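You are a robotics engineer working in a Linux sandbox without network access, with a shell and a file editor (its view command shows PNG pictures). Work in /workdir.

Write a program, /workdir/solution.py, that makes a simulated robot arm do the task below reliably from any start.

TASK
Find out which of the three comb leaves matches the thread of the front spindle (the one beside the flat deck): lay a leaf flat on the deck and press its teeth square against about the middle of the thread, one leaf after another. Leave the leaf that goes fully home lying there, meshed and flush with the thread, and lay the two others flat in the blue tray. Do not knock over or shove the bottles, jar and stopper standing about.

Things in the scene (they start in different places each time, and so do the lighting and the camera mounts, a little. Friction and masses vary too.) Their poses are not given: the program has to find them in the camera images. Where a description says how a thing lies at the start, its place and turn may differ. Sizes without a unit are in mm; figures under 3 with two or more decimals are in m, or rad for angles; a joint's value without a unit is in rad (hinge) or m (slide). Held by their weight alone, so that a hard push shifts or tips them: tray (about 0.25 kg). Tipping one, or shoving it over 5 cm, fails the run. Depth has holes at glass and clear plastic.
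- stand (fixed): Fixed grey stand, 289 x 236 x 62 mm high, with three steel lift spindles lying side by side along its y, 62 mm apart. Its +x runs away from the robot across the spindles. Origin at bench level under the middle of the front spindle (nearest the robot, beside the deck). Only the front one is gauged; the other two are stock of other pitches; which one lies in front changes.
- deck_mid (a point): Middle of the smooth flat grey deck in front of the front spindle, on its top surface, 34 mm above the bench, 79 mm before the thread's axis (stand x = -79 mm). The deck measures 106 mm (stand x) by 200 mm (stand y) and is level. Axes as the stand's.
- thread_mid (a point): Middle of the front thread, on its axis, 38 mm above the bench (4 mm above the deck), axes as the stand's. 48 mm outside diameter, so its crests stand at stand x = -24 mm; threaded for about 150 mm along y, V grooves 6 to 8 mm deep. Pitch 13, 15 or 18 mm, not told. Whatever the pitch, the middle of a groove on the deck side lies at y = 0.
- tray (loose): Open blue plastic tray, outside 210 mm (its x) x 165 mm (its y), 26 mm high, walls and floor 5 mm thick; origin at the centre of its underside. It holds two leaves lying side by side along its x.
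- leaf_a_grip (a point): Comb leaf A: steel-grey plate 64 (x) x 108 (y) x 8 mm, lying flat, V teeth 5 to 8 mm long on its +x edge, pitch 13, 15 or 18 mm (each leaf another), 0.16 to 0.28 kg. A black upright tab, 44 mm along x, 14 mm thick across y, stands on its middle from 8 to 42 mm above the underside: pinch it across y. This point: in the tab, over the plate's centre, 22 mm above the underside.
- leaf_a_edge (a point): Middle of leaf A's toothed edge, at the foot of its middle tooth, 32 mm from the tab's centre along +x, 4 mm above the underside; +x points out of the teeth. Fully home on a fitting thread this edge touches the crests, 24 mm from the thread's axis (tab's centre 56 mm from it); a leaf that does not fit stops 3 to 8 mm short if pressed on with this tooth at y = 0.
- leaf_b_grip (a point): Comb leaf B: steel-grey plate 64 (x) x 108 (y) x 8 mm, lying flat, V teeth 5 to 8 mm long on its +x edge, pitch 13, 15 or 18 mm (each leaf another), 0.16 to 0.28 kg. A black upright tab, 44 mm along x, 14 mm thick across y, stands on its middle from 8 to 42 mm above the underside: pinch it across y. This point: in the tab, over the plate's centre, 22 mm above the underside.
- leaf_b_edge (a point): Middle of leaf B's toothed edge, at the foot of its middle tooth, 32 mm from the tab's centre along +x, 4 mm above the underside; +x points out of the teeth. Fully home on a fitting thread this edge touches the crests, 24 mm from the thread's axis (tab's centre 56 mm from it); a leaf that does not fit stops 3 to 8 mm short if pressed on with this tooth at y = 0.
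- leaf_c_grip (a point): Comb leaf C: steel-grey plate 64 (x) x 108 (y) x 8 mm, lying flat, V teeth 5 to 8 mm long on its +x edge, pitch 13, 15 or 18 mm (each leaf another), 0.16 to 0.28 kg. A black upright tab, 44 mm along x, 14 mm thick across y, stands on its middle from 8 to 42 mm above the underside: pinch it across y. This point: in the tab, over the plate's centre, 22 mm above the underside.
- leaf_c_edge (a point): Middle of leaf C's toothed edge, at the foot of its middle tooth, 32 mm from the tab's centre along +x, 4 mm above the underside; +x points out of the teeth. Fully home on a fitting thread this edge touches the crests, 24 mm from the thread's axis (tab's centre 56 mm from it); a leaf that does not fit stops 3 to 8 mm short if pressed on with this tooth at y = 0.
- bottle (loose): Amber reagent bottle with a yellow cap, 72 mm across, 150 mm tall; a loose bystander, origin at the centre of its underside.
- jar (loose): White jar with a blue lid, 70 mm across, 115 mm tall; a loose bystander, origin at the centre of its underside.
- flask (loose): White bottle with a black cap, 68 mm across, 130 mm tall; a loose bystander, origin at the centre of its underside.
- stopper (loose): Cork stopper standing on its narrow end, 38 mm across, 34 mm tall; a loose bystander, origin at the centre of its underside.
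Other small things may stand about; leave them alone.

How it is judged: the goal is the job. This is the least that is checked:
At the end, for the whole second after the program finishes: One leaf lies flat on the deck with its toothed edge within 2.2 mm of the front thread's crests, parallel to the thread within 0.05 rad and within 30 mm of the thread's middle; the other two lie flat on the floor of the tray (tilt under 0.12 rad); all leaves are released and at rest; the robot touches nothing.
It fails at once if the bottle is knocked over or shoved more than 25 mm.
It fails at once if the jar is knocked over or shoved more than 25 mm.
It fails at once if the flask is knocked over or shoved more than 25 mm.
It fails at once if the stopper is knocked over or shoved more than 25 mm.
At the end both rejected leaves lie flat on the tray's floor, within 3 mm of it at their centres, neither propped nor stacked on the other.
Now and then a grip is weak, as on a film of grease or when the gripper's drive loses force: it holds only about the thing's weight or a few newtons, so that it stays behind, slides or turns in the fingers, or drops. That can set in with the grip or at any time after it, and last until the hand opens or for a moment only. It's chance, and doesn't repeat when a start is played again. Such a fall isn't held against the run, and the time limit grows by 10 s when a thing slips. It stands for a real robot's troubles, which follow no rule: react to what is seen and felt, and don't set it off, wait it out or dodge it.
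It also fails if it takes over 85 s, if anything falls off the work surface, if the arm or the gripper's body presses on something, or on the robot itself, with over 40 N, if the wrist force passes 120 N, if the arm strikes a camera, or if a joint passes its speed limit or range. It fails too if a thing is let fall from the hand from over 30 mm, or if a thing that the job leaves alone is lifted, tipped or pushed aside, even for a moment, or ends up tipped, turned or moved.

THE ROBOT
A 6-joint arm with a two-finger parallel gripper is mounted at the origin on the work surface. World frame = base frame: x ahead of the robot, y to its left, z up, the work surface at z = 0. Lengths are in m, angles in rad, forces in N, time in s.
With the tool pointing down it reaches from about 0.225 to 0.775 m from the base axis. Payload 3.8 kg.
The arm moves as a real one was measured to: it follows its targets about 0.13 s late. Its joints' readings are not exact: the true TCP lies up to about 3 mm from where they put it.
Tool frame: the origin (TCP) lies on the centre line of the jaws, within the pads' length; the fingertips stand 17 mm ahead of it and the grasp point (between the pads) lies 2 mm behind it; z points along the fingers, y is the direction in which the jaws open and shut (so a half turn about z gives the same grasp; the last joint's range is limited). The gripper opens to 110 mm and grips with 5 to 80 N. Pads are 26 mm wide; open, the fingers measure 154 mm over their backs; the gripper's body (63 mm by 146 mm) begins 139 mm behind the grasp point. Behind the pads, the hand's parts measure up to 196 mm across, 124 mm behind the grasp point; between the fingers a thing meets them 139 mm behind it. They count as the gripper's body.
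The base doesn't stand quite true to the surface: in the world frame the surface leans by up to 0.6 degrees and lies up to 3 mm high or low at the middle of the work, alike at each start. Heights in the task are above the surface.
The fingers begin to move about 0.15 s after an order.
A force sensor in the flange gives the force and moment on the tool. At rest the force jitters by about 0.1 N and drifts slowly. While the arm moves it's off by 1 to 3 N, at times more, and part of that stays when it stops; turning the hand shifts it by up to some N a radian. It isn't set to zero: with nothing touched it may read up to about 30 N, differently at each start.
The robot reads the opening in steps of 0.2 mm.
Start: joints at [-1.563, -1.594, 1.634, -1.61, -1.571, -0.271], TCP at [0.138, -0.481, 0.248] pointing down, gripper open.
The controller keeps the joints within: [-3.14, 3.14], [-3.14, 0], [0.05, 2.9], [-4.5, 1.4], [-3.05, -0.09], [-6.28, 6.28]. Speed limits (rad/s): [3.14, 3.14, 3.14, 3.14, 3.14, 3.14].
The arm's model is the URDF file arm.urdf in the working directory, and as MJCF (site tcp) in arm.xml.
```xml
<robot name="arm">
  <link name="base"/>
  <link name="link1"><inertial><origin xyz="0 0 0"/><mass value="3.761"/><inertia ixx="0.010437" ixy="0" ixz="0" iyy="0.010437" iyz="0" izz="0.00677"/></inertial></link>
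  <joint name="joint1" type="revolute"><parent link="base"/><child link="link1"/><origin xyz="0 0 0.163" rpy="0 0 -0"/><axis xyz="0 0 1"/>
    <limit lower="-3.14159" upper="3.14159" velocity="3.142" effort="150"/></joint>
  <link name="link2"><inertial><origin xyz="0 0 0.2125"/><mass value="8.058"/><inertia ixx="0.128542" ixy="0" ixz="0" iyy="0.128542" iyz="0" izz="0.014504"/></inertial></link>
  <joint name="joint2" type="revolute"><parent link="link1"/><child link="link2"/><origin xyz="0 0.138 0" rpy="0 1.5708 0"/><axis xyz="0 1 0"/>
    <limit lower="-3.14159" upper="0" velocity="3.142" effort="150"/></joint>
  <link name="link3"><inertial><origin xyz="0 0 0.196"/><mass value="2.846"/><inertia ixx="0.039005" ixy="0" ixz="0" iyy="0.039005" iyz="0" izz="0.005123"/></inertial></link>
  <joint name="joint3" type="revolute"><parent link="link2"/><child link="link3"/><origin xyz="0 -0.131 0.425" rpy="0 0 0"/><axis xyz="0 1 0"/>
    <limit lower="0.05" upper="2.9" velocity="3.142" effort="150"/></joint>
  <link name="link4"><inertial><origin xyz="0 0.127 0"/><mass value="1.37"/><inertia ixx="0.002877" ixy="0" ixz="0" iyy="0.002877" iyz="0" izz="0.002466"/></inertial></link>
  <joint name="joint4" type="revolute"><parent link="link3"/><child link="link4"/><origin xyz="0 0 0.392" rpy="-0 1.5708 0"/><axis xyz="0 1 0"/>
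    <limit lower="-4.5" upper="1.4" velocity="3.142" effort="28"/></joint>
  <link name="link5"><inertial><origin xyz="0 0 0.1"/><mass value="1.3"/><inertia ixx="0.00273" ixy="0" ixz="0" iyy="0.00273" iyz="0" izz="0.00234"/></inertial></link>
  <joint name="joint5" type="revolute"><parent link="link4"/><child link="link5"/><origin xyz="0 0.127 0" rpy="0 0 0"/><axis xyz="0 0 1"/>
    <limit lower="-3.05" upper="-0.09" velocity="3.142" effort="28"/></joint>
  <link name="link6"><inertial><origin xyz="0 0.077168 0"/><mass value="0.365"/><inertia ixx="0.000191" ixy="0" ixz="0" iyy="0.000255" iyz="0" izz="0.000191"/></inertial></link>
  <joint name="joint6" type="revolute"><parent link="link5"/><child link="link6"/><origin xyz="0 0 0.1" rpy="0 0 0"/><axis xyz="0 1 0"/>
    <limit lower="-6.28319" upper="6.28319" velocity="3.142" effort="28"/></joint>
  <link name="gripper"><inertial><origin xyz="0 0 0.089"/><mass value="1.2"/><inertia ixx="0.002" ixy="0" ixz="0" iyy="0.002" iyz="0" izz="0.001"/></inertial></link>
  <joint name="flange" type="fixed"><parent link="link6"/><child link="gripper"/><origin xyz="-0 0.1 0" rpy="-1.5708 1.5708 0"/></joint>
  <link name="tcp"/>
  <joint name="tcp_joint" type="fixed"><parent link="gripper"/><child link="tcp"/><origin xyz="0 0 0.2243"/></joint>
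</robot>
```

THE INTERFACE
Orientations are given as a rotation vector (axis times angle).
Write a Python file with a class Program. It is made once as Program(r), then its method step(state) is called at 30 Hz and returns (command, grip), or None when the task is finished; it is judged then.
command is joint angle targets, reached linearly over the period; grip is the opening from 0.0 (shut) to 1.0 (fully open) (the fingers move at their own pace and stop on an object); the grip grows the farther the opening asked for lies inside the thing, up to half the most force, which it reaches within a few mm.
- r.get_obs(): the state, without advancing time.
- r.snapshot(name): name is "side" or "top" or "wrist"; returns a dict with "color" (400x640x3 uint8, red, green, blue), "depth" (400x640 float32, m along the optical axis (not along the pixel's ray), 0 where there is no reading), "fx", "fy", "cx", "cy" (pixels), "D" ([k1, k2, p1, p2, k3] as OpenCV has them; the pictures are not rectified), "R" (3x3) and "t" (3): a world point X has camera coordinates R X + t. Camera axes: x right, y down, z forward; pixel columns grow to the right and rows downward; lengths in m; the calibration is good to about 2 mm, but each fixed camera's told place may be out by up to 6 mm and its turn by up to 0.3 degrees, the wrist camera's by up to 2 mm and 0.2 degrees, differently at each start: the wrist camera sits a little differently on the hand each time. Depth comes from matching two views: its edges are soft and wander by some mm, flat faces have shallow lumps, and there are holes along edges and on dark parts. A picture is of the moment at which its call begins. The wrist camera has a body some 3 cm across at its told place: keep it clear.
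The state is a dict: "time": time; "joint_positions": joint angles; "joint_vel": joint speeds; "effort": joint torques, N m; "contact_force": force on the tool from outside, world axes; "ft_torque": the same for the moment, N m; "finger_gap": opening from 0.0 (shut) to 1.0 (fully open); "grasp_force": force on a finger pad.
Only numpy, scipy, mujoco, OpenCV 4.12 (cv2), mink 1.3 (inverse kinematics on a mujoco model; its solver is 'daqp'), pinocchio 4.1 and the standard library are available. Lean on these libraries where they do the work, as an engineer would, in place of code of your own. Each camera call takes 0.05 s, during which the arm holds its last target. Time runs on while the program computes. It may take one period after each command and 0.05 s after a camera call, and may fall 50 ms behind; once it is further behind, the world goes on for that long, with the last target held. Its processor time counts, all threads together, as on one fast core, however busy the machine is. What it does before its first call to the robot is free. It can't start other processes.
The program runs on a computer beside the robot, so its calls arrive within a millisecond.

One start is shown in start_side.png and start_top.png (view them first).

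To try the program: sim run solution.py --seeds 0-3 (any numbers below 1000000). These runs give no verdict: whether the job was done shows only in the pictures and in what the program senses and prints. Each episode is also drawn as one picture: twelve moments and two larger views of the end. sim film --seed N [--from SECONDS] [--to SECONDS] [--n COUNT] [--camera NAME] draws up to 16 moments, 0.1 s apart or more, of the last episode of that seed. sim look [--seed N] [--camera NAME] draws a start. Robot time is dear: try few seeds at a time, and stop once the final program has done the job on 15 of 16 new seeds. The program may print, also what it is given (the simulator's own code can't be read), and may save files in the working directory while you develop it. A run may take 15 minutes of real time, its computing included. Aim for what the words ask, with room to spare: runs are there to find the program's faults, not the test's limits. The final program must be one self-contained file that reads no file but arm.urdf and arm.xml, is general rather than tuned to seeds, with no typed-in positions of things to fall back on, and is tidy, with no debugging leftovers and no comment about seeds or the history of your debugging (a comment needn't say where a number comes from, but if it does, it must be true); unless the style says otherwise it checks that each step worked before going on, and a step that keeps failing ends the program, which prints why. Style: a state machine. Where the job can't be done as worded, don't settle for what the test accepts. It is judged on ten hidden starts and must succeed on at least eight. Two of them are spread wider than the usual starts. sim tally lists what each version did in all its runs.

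View /workdir/start_side.png

View /workdir/start_top.png

```bash
cd /workdir; ls -la; cat arm.xml; sim --help; nproc; python3 -V
```

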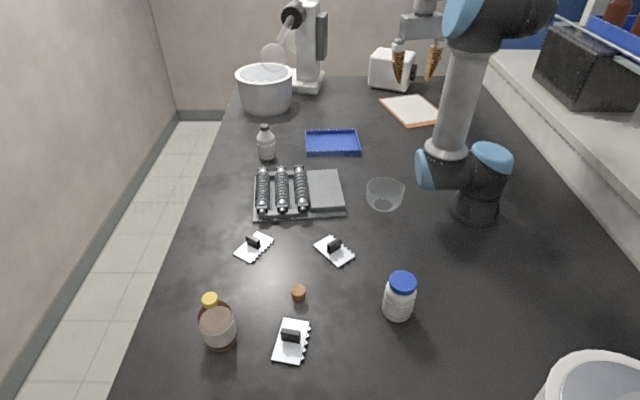

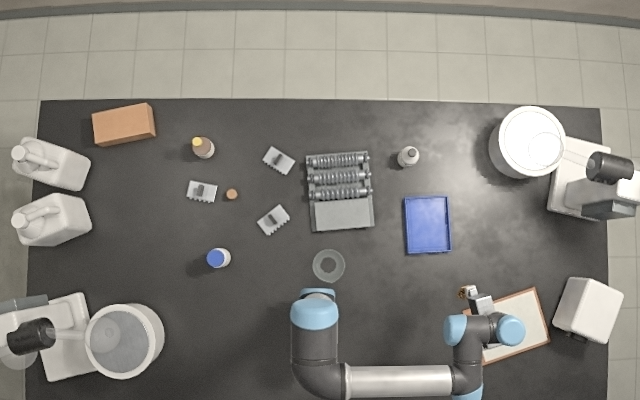

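```text
total 656
drwxr-xr-x  3 agent agent   4096 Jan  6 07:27 .
drwxr-xr-x 23 root  root    4096 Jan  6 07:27 ..
-rw-r--r--  1 agent agent   2853 Jan  1  1970 arm.urdf
-rw-r--r--  1 agent agent   1907 Jan  1  1970 arm.xml
drwxr-xr-x  2 agent agent   4096 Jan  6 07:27 pics
-rw-r--r--  1 agent agent 334084 Jan  1  1970 start_side.png
-rw-r--r--  1 agent agent 314485 Jan  1  1970 start_top.png
<mujoco model="arm">
  <compiler angle="radian" eulerseq="XYZ"/>
  <worldbody>
    <body name="link1" pos="0 0 0.163" euler="0 0 -0">
      <joint name="joint1" axis="0 0 1" range="-3.14159 3.14159" armature="2.93"/>
      <inertial pos="0 0 0" mass="3.761" fullinertia="0.010437 0.010437 0.00677 0 0 0"/>
      <body name="link2" pos="0 0.138 0" euler="0 1.5708 0">
        <joint name="joint2" axis="0 1 0" range="-3.14159 0" armature="2.94"/>
        <inertial pos="0 0 0.2125" mass="8.058" fullinertia="0.128542 0.128542 0.014504 0 0 0"/>
        <body name="link3" pos="0 -0.131 0.425" euler="0 0 0">
          <joint name="joint3" axis="0 1 0" range="0.05 2.9" armature="2.6"/>
          <inertial pos="0 0 0.196" mass="2.846" fullinertia="0.039005 0.039005 0.005123 0 0 0"/>
          <body name="link4" pos="0 0 0.392" euler="-0 1.5708 0">
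            <joint name="joint4" axis="0 1 0" range="-4.5 1.4" armature="0.307"/>
            <inertial pos="0 0.127 0" mass="1.37" fullinertia="0.002877 0.002877 0.002466 0 0 0"/>
            <body name="link5" pos="0 0.127 0" euler="0 0 0">
              <joint name="joint5" axis="0 0 1" range="-3.05 -0.09" armature="0.302"/>
              <inertial pos="0 0 0.1" mass="1.3" fullinertia="0.00273 0.00273 0.00234 0 0 0"/>
              <body name="link6" pos="0 0 0.1" euler="0 0 0">
                <joint name="joint6" axis="0 1 0" range="-6.28319 6.28319" armature="0.292"/>
                <inertial pos="0 0.077168 0" mass="0.365" fullinertia="0.000191 0.000255 0.000191 0 0 0"/>
                <body name="gripper" pos="-0 0.1 0" euler="-1.5708 1.5708 0">
                  <inertial pos="0 0 0.089" mass="1.2" diaginertia="0.002 0.002 0.001"/>
                  <site name="tcp" pos="0 0 0.2243"/>
                </body>
              </body>
            </body>
          </body>
        </body>
      </body>
    </body>
  </worldbody>
</mujoco>usage: sim [-h] {run,look,film,tally} ...

positional arguments:
  {run,look,film,tally}

options:
  -h, --help            show this help message and exit
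4
Python 3.13.15
```

```bash
cd /workdir; sim run --help; sim look --help; sim film --help; sim tally --help; for s in 1 2 3 4 5 6 7 8; do sim look --seed $s --camera top; done; ls pics
```

```text
usage: sim run [-h] [--seeds SEEDS] [--film] program

positional arguments:
  program

options:
  -h, --help     show this help message and exit
  --seeds SEEDS
  --film
usage: sim look [-h] [--seed SEED] [--camera CAMERA]

options:
  -h, --help       show this help message and exit
  --seed SEED
  --camera CAMERA
usage: sim film [-h] [--seed SEED] [--from START] [--to STOP] [--n N]
                [--camera CAMERA]

options:
  -h, --help       show this help message and exit
  --seed SEED
  --from START
  --to STOP
  --n N
  --camera CAMERA
usage: sim tally [-h] [program]

positional arguments:
  program

options:
  -h, --help  show this help message and exit
picture: /workdir/pics/look_1.png
picture: /workdir/pics/look_2.png
picture: /workdir/pics/look_3.png
picture: /workdir/pics/look_4.png
picture: /workdir/pics/look_5.png
picture: /workdir/pics/look_6.png
picture: /workdir/pics/look_7.png
picture: /workdir/pics/look_8.png
look_1.png
look_2.png
look_3.png
look_4.png
look_5.png
look_6.png
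look_7.png
look_8.png
```

```bash
cd /workdir; python3 -c "
import cv2,numpy as np
im=[cv2.imread(f'pics/look_{i}.png') for i in range(1,9)]
print(im[0].shape)
cv2.imwrite('pics/m.png',np.vstack([np.hstack(im[i:i+2]) for i in range(0,8,2)]))"
```

View /workdir/pics/m.png

```text
(400, 640, 3)
```

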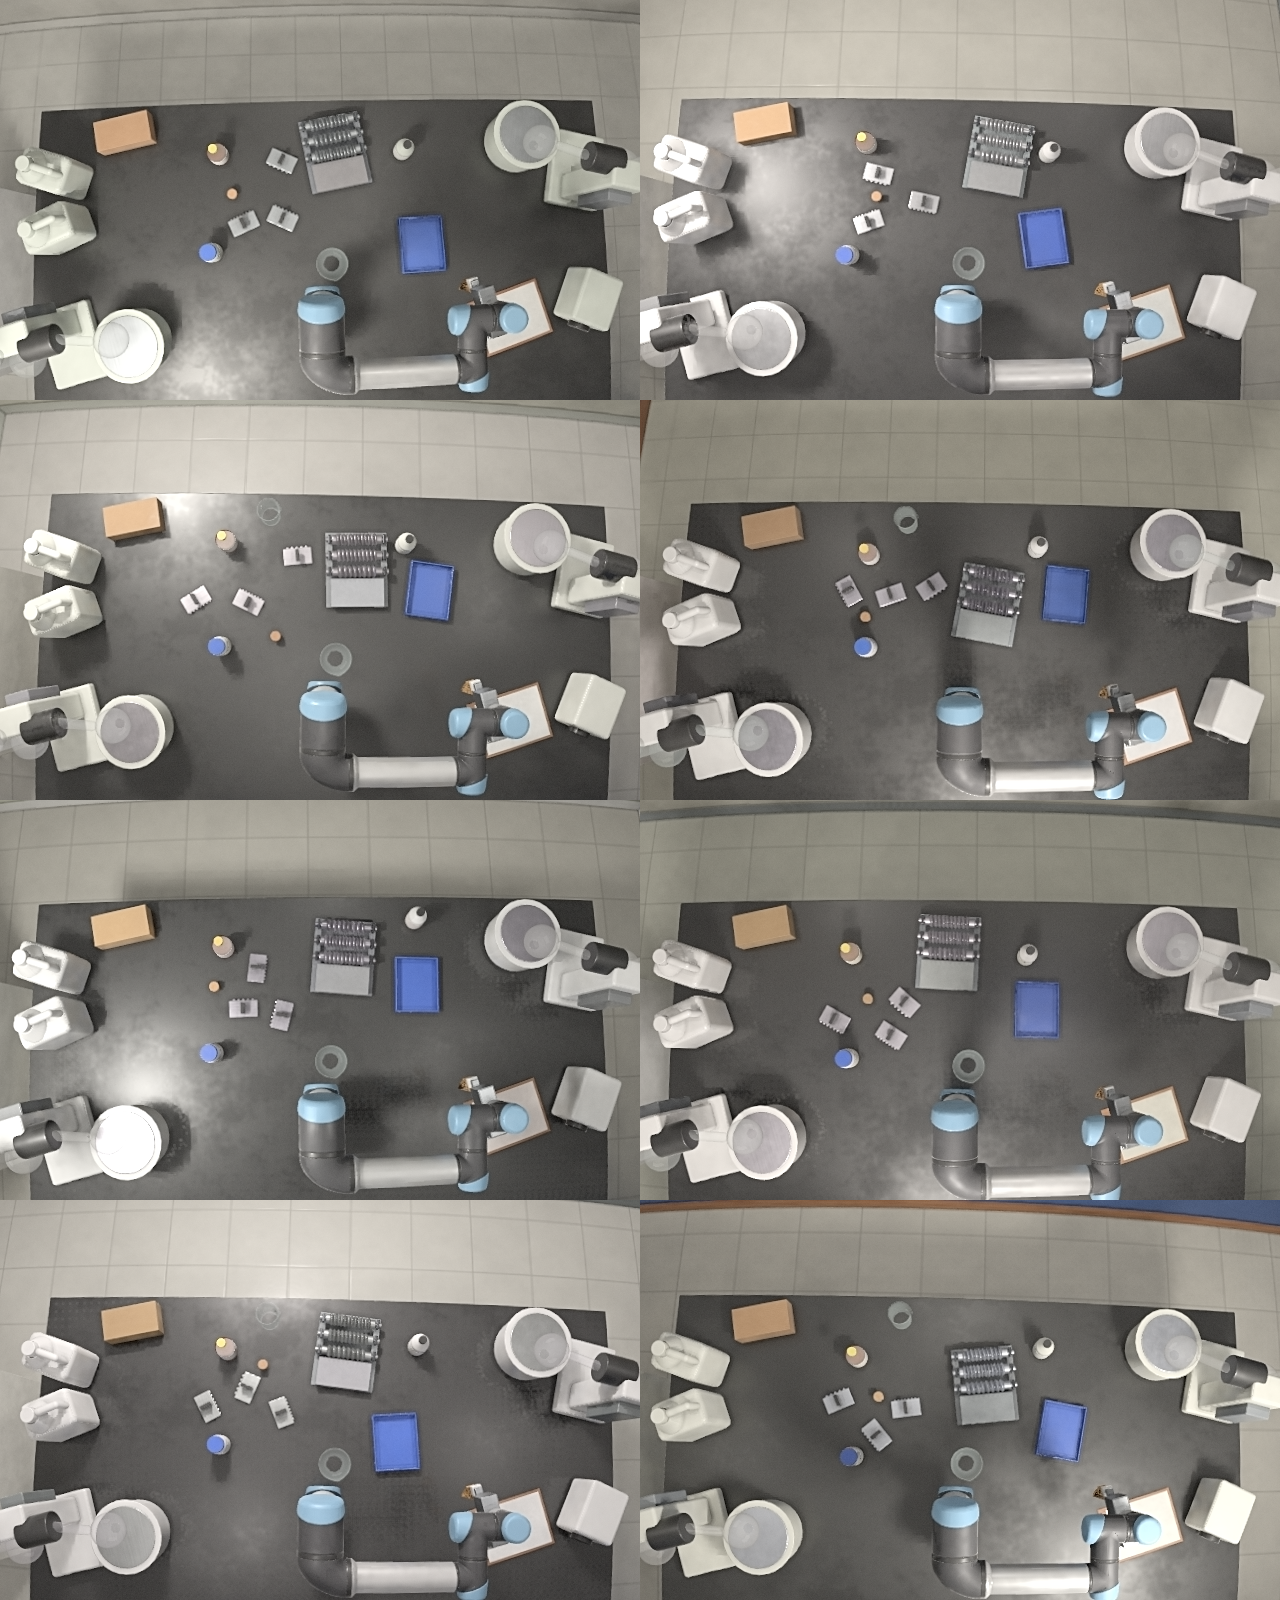

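```bash
cd /workdir; mkdir -p data; cat > probe0.py <<'E'
import pickle, time, os
class Program:
    def __init__(s, r): s.r=r
    def step(s, st):
        d={n:s.r.snapshot(n) for n in ("top","side","wrist")}; d['st']=st
        k=len([f for f in os.listdir('data') if f.startswith('s0_')])
        fn=f'data/s0_{time.time_ns()}.pkl'
        pickle.dump(d,open(fn,'wb')); print(fn, st)
        return None
E
time sim run probe0.py --seeds 1-4; ls data pics
```

```text
seed 1: ran (1.45 s)
  peaks (forces smoothed over 0.04 s; joint_speed as a share of its limit): {'wrist_N': 0.02, 'joint_speed': 0.0}
  printed:
    data/s0_1799220805296029705.pkl {'time': 0.0, 'joint_positions': array([-1.5633  , -1.594296,  1.6338  , -1.610316, -1.5708  , -0.271296]), 'joint_vel': array([-4.85755695e-04,  2.13244361e-06, -9.69397661e-04, -1.40986856e-04,
            1.19269277e-03,  1.28147749e-03]), 'effort': array([ 8.37619668e-02, -2.35700620e+01, -2.45580008e+01, -2.80719304e+00,
            5.46243260e-03,  3.31701639e-03]), 'contact_force': array([ 1.36176024, -9.02848499, -4.05039409]), 'ft_torque': array([-0.10512886, -0.00014208, -0.02255498]), 'grasp_force': 0.0, 'finger_gap': 0.9993846153846154}
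seed 2: ran (1.45 s)
  peaks (forces smoothed over 0.04 s; joint_speed as a share of its limit): {'wrist_N': 0.02, 'joint_speed': 0.0}
  printed:
    data/s0_1799220804906700422.pkl {'time': 0.0, 'joint_positions': array([-1.563276, -1.594296,  1.633812, -1.610292, -1.570812, -0.271272]), 'joint_vel': array([-0.00064799, -0.00081011,  0.00096881,  0.00038254,  0.00056233,
           -0.00081024]), 'effort': array([ 8.30007143e-02, -2.35732085e+01, -2.45599070e+01, -2.80779432e+00,
            1.84181168e-03, -2.57838013e-03]), 'contact_force': array([ -0.37075768,  -3.36699584, -13.49550753]), 'ft_torque': array([-0.00772874,  0.20216121, -0.04903705]), 'grasp_force': 0.0, 'finger_gap': 0.9993846153846154}
seed 3: ran (1.45 s)
  peaks (forces smoothed over 0.04 s; joint_speed as a share of its limit): {'wrist_N': 0.02, 'joint_speed': 0.0}
  printed:
    data/s0_1799220804849647203.pkl {'time': 0.0, 'joint_positions': array([-1.563288, -1.594296,  1.6338  , -1.610304, -1.570776, -0.271296]), 'joint_vel': array([-0.00086223,  0.00042281,  0.00028389,  0.00064151, -0.00048295,
           -0.00050473]), 'effort': array([ 8.00130960e-02, -2.35784950e+01, -2.45607112e+01, -2.80378960e+00,
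            3.52625742e-03, -5.18989884e-04]), 'contact_force': array([4.45305578, 0.04994795, 0.54839157]), 'ft_torque': array([-0.00124778, -0.05548498, -0.03205131]), 'grasp_force': 0.0, 'finger_gap': 0.9993846153846154}
seed 4: ran (1.45 s)
  peaks (forces smoothed over 0.04 s; joint_speed as a share of its limit): {'wrist_N': 0.02, 'joint_speed': 0.0}
  printed:
    data/s0_1799220805054846214.pkl {'time': 0.0, 'joint_positions': array([-1.563288, -1.594296,  1.633812, -1.61028 , -1.570788, -0.271296]), 'joint_vel': array([-3.78854315e-04,  8.08644958e-05, -2.28512400e-04, -6.67541635e-04,
           -8.26401325e-04,  4.55807419e-04]), 'effort': array([ 8.23781928e-02, -2.35759781e+01, -2.45607272e+01, -2.80637876e+00,
           -1.35050700e-03, -1.96044537e-03]), 'contact_force': array([-11.15960361,  -0.99509167,  -3.34013263]), 'ft_torque': array([-0.00541149,  0.36779133, -0.07832879]), 'grasp_force': 0.0, 'finger_gap': 0.9993846153846154}
4 run
data:
s0_1799220804849647203.pkl
s0_1799220804906700422.pkl
s0_1799220805054846214.pkl
s0_1799220805296029705.pkl

pics:
look_1.png
look_2.png
look_3.png
look_4.png
look_5.png
look_6.png
look_7.png
look_8.png
m.png

real	0m9.591s
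user	0m0.080s
sys	0m0.011s
```

```bash
cd /workdir; cat > a0.py <<'E'
import pickle,glob,numpy as np,cv2,mujoco
np.set_printoptions(precision=4,suppress=True)
m=mujoco.MjModel.from_xml_path('arm.xml');d=mujoco.MjData(m)
rows=[]
for f in sorted(glob.glob('data/s0_*')):
    D=pickle.load(open(f,'rb'))
    d.qpos[:]=D['st']['joint_positions'];mujoco.mj_kinematics(m,d)
    p=d.site_xpos[0];Rt=d.site_xmat[0].reshape(3,3)
    for n in('top','side','wrist'):
        s=D[n];c=-s['R'].T@s['t']
        print(n,c,s['fx'],s['fy'],s['cx'],s['cy'],np.array(s['D']))
        if n=='wrist': print(Rt.T@(c-p));print(Rt.T@s['R'].T);print(p,Rt)
    s=D['top']
    v,u=np.mgrid[:400,:640]
    K=np.array([[s['fx'],0,s['cx']],[0,s['fy'],s['cy']],[0,0,1]])
    xy=cv2.undistortPoints(np.stack([u,v],-1).reshape(-1,1,2).astype(float),K,np.array(s['D'])).reshape(400,640,2)
    P=(np.dstack([xy,np.ones((400,640))])*s['depth'][...,None]-s['t'])@s['R']
    h=cv2.applyColorMap(np.clip((P[...,2]+.01)/.08*255,0,255).astype(np.uint8),cv2.COLORMAP_TURBO);h[s['depth']==0]=0
    w=D['wrist']
    rows.append(np.hstack([cv2.resize(h[90:290,160:480],None,fx=2,fy=2,interpolation=0),w['color'][...,::-1],cv2.applyColorMap(np.clip(w['depth']/.6*255,0,255).astype(np.uint8),cv2.COLORMAP_TURBO)]))
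cv2.imwrite('pics/m.png',np.vstack(rows))
E
python3 a0.py
```

View /workdir/pics/m.png

```text
top [0.3356 0.0271 1.8147] 475.169297981194 475.169297981194 314.82605344217757 200.0593166334318 [-0.1313  0.      0.      0.      0.    ]
side [0.4863 0.9356 0.7594] 377.65092737457644 377.65092737457644 314.47583363955135 203.84557407525148 [-0.0194  0.      0.      0.      0.    ]
wrist [ 0.1534 -0.5465  0.4519] 420.03978289971667 420.03978289971667 320.86147880001346 202.95780154390502 [-0.0921  0.      0.      0.      0.    ]
[-0.0676 -0.0029 -0.2038]
[[-0.0003  0.9786  0.2056]
 [-1.     -0.0005  0.0007]
 [ 0.0007 -0.2056  0.9786]]
[ 0.1376 -0.4807  0.2481] [[-0.2752  0.9614  0.    ]
 [ 0.9614  0.2752  0.    ]
 [-0.      0.     -1.    ]]
top [0.3225 0.0439 1.8138] 475.169297981194 475.169297981194 314.82605344217757 200.0593166334318 [-0.1313  0.      0.      0.      0.    ]
side [0.5027 0.93   0.7948] 377.65092737457644 377.65092737457644 314.47583363955135 203.84557407525148 [-0.0194  0.      0.      0.      0.    ]
wrist [ 0.1534 -0.5465  0.4519] 420.03978289971667 420.03978289971667 320.86147880001346 202.95780154390502 [-0.0921  0.      0.      0.      0.    ]
[-0.0676 -0.0029 -0.2038]
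[[-0.0003  0.9786  0.2056]
 [-1.     -0.0005  0.0007]
 [ 0.0008 -0.2056  0.9786]]
[ 0.1376 -0.4807  0.2481] [[-0.2752  0.9614 -0.    ]
 [ 0.9614  0.2752  0.    ]
 [ 0.     -0.     -1.    ]]
top [0.3122 0.0138 1.812 ] 475.169297981194 475.169297981194 314.82605344217757 200.0593166334318 [-0.1313  0.      0.      0.      0.    ]
side [0.522  0.8989 0.7875] 377.65092737457644 377.65092737457644 314.47583363955135 203.84557407525148 [-0.0194  0.      0.      0.      0.    ]
wrist [ 0.1534 -0.5465  0.4519] 420.03978289971667 420.03978289971667 320.86147880001346 202.95780154390502 [-0.0921  0.      0.      0.      0.    ]
[-0.0676 -0.0029 -0.2038]
[[-0.0003  0.9786  0.2056]
 [-1.     -0.0005  0.0007]
 [ 0.0007 -0.2056  0.9786]]
[ 0.1376 -0.4807  0.2481] [[-0.2752  0.9614  0.    ]
 [ 0.9614  0.2752  0.    ]
 [ 0.      0.     -1.    ]]
top [0.3111 0.0269 1.8086] 475.169297981194 475.169297981194 314.82605344217757 200.0593166334318 [-0.1313  0.      0.      0.      0.    ]
side [0.5064 0.9261 0.773 ] 377.65092737457644 377.65092737457644 314.47583363955135 203.84557407525148 [-0.0194  0.      0.      0.      0.    ]
wrist [ 0.1534 -0.5465  0.4519] 420.03978289971667 420.03978289971667 320.86147880001346 202.95780154390502 [-0.0921  0.      0.      0.      0.    ]
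[-0.0676 -0.0029 -0.2038]
[[-0.0003  0.9786  0.2056]
 [-1.     -0.0005  0.0007]
 [ 0.0008 -0.2056  0.9786]]
[ 0.1376 -0.4807  0.2481] [[-0.2752  0.9614 -0.    ]
 [ 0.9614  0.2752 -0.    ]
 [-0.     -0.     -1.    ]]
```

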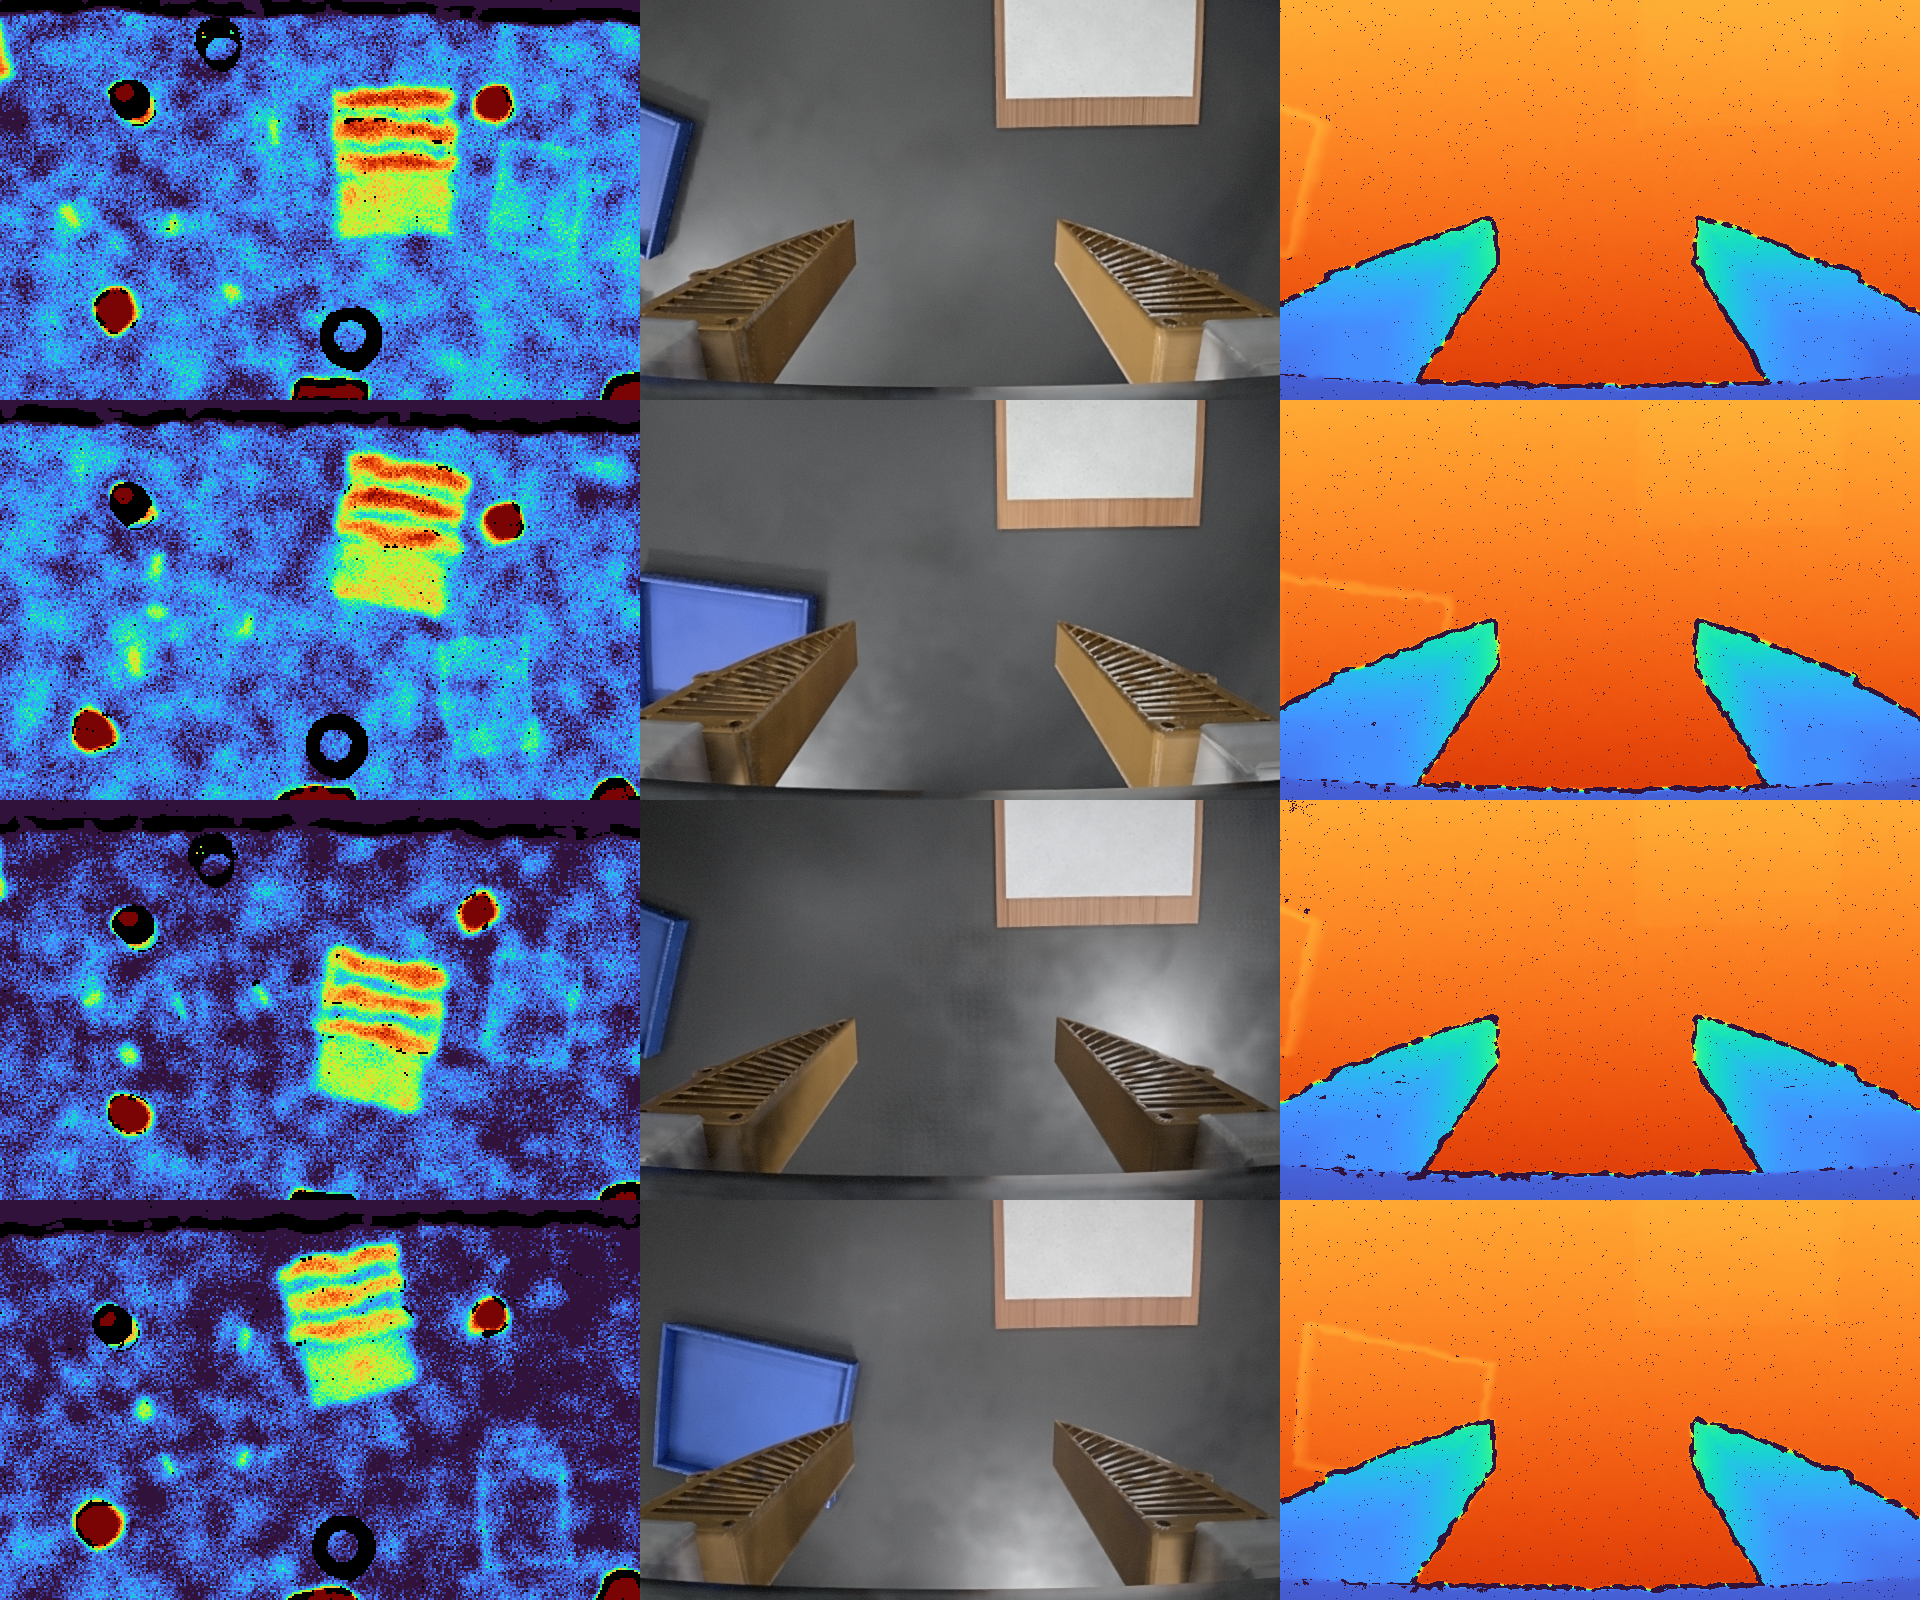

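```bash
cd /workdir; cat > probe1.py <<'E'
import pickle, time, os, numpy as np, mujoco, mink, cv2
from scipy.spatial.transform import Rotation as Rot
FLIP=np.diag([-1.,1,-1])
class Program:
    def __init__(s, r):
        s.r=r; s.m=mujoco.MjModel.from_xml_path('arm.xml'); s.c=mink.Configuration(s.m)
        s.task=mink.FrameTask('tcp','site',1.,1.); s.g=s.run(); s.log=[]; s.shots=[]; s.grip=1.
    def ik(s,p):
        R=Rot.from_euler('z',p[3]).as_matrix()@FLIP
        s.task.set_target(mink.SE3.from_rotation_and_translation(mink.SO3.from_matrix(R),p[:3]))
        for _ in range(3):
            s.c.integrate_inplace(mink.solve_ik(s.c,[s.task],1.,'daqp',1e-9,limits=[]),1.)
        return s.c.q.copy()
    def go(s,p,T):
        p=np.array(p);a=s.p.copy();n=int(T*30)
        for i in range(1,n+1):
            u=i/n;u=u**3*(10-15*u+6*u*u);s.p=a+(p-a)*u
            yield s.ik(s.p)
        for i in range(10): yield s.ik(s.p)
    def shot(s,n,tag):
        st=s.r.get_obs();d=s.r.snapshot(n);d['q']=st['joint_positions'];d['tag']=tag;s.shots.append(d)
    def run(s):
        s.c.update(s.st['joint_positions']); s.p=np.array([.1376,-.4807,.2481,-1.292])
        s.shot('top','top');s.shot('side','side')
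        t=s.shots[0];v,u=np.mgrid[:400,:640]
        K=np.array([[t['fx'],0,t['cx']],[0,t['fy'],t['cy']],[0,0,1]])
        xy=cv2.undistortPoints(np.stack([u,v],-1).reshape(-1,1,2).astype(float),K,np.array(t['D'])).reshape(400,640,2)
        P=(np.dstack([xy,np.ones((400,640))])*t['depth'][...,None]-t['t'])@t['R']
        m=((cv2.blur(P[...,2],(3,3))>.022)&(P[...,2]<.09)&(P[...,0]>.3)&(abs(P[...,1])<.35)).astype(np.uint8)
        m=cv2.morphologyEx(m,cv2.MORPH_OPEN,np.ones((9,9)))
        n,l,stt,_=cv2.connectedComponentsWithStats(m);k=1+stt[1:,4].argmax();c=P[l==k].mean(0);print(c)
        yield from s.go([c[0]-.09,c[1],.25,0],2.);s.shot('wrist','stand25')
        yield from s.go([c[0]-.09,c[1],.15,0],.8);s.shot('wrist','stand15')
        s.grip=.4
        yield from s.go([c[0]-.09,c[1],.09,0],.7);s.shot('wrist','stand09')
        s.grip=1
        yield from s.go([c[0]-.09,c[1],.28,0],1);
        yield from s.go([.45,.33,.28,0],1.3);s.shot('wrist','leaves28')
        yield from s.go([.45,.28,.19,0],.7);s.shot('wrist','leaves19')
        t0=time.process_time();s.ik(s.p);print('ik',time.process_time()-t0)
        fn=f'data/s1_{time.time_ns()}.pkl';pickle.dump((s.shots,s.log),open(fn,'wb'));print(fn)
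    def step(s, st):
        s.st=st
        q=next(s.g,None)
        if q is None: return None
        s.log.append((st,q,s.grip))
        return q,s.grip
E
time sim run probe1.py --seeds 2-4; cat > a1.py <<'E'
import pickle,glob,numpy as np,cv2
def pts(s):
    v,u=np.mgrid[:400,:640]
    K=np.array([[s['fx'],0,s['cx']],[0,s['fy'],s['cy']],[0,0,1]])
    xy=cv2.undistortPoints(np.stack([u,v],-1).reshape(-1,1,2).astype(float),K,np.array(s['D'])).reshape(400,640,2)
    return (np.dstack([xy,np.ones((400,640))])*s['depth'][...,None]-s['t'])@s['R']
if __name__=='__main__':
  for i,f in enumerate(sorted(glob.glob('data/s1_*'))):
    S,L=pickle.load(open(f,'rb'));rows=[]
    for s in S[2:]:
        P=pts(s)
        h=cv2.applyColorMap(np.clip((P[...,2]+.01)/.08*255,0,255).astype(np.uint8),cv2.COLORMAP_TURBO);h[s['depth']==0]=0
        rows.append(np.hstack([s['color'][...,::-1],h]))
    cv2.imwrite(f'pics/m{i}.png',np.vstack(rows))
E
python3 a1.py
```

View /workdir/pics/m0.png

View /workdir/pics/m1.png

```text
seed 2: ran (10.15 s)
  peaks (forces smoothed over 0.04 s; joint_speed as a share of its limit): {'wrist_N': 2.55, 'joint_speed': 0.41}
  printed:
    [ 0.69699794 -0.14735363  0.04008269]
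    ik 0.0
    data/s1_1799220890052731515.pkl
seed 3: ran (10.15 s)
  peaks (forces smoothed over 0.04 s; joint_speed as a share of its limit): {'wrist_N': 2.28, 'joint_speed': 0.44}
  printed:
    [ 0.55373594 -0.11938513  0.0363484 ]
    ik 0.0
    data/s1_1799220890064737326.pkl
seed 4: ran (10.15 s)
  peaks (forces smoothed over 0.04 s; joint_speed as a share of its limit): {'wrist_N': 2.19, 'joint_speed': 0.49}
  printed:
    [ 0.44028762 -0.08689199  0.03371457]
    ik 0.0
    data/s1_1799220890100873435.pkl
seed 2 drawn, picture: /workdir/pics/film_7_2.png
seed 3 drawn, picture: /workdir/pics/film_7_3.png
seed 4 drawn, picture: /workdir/pics/film_7_4.png
3 run

real	0m25.647s
user	0m0.064s
sys	0m0.018s
```

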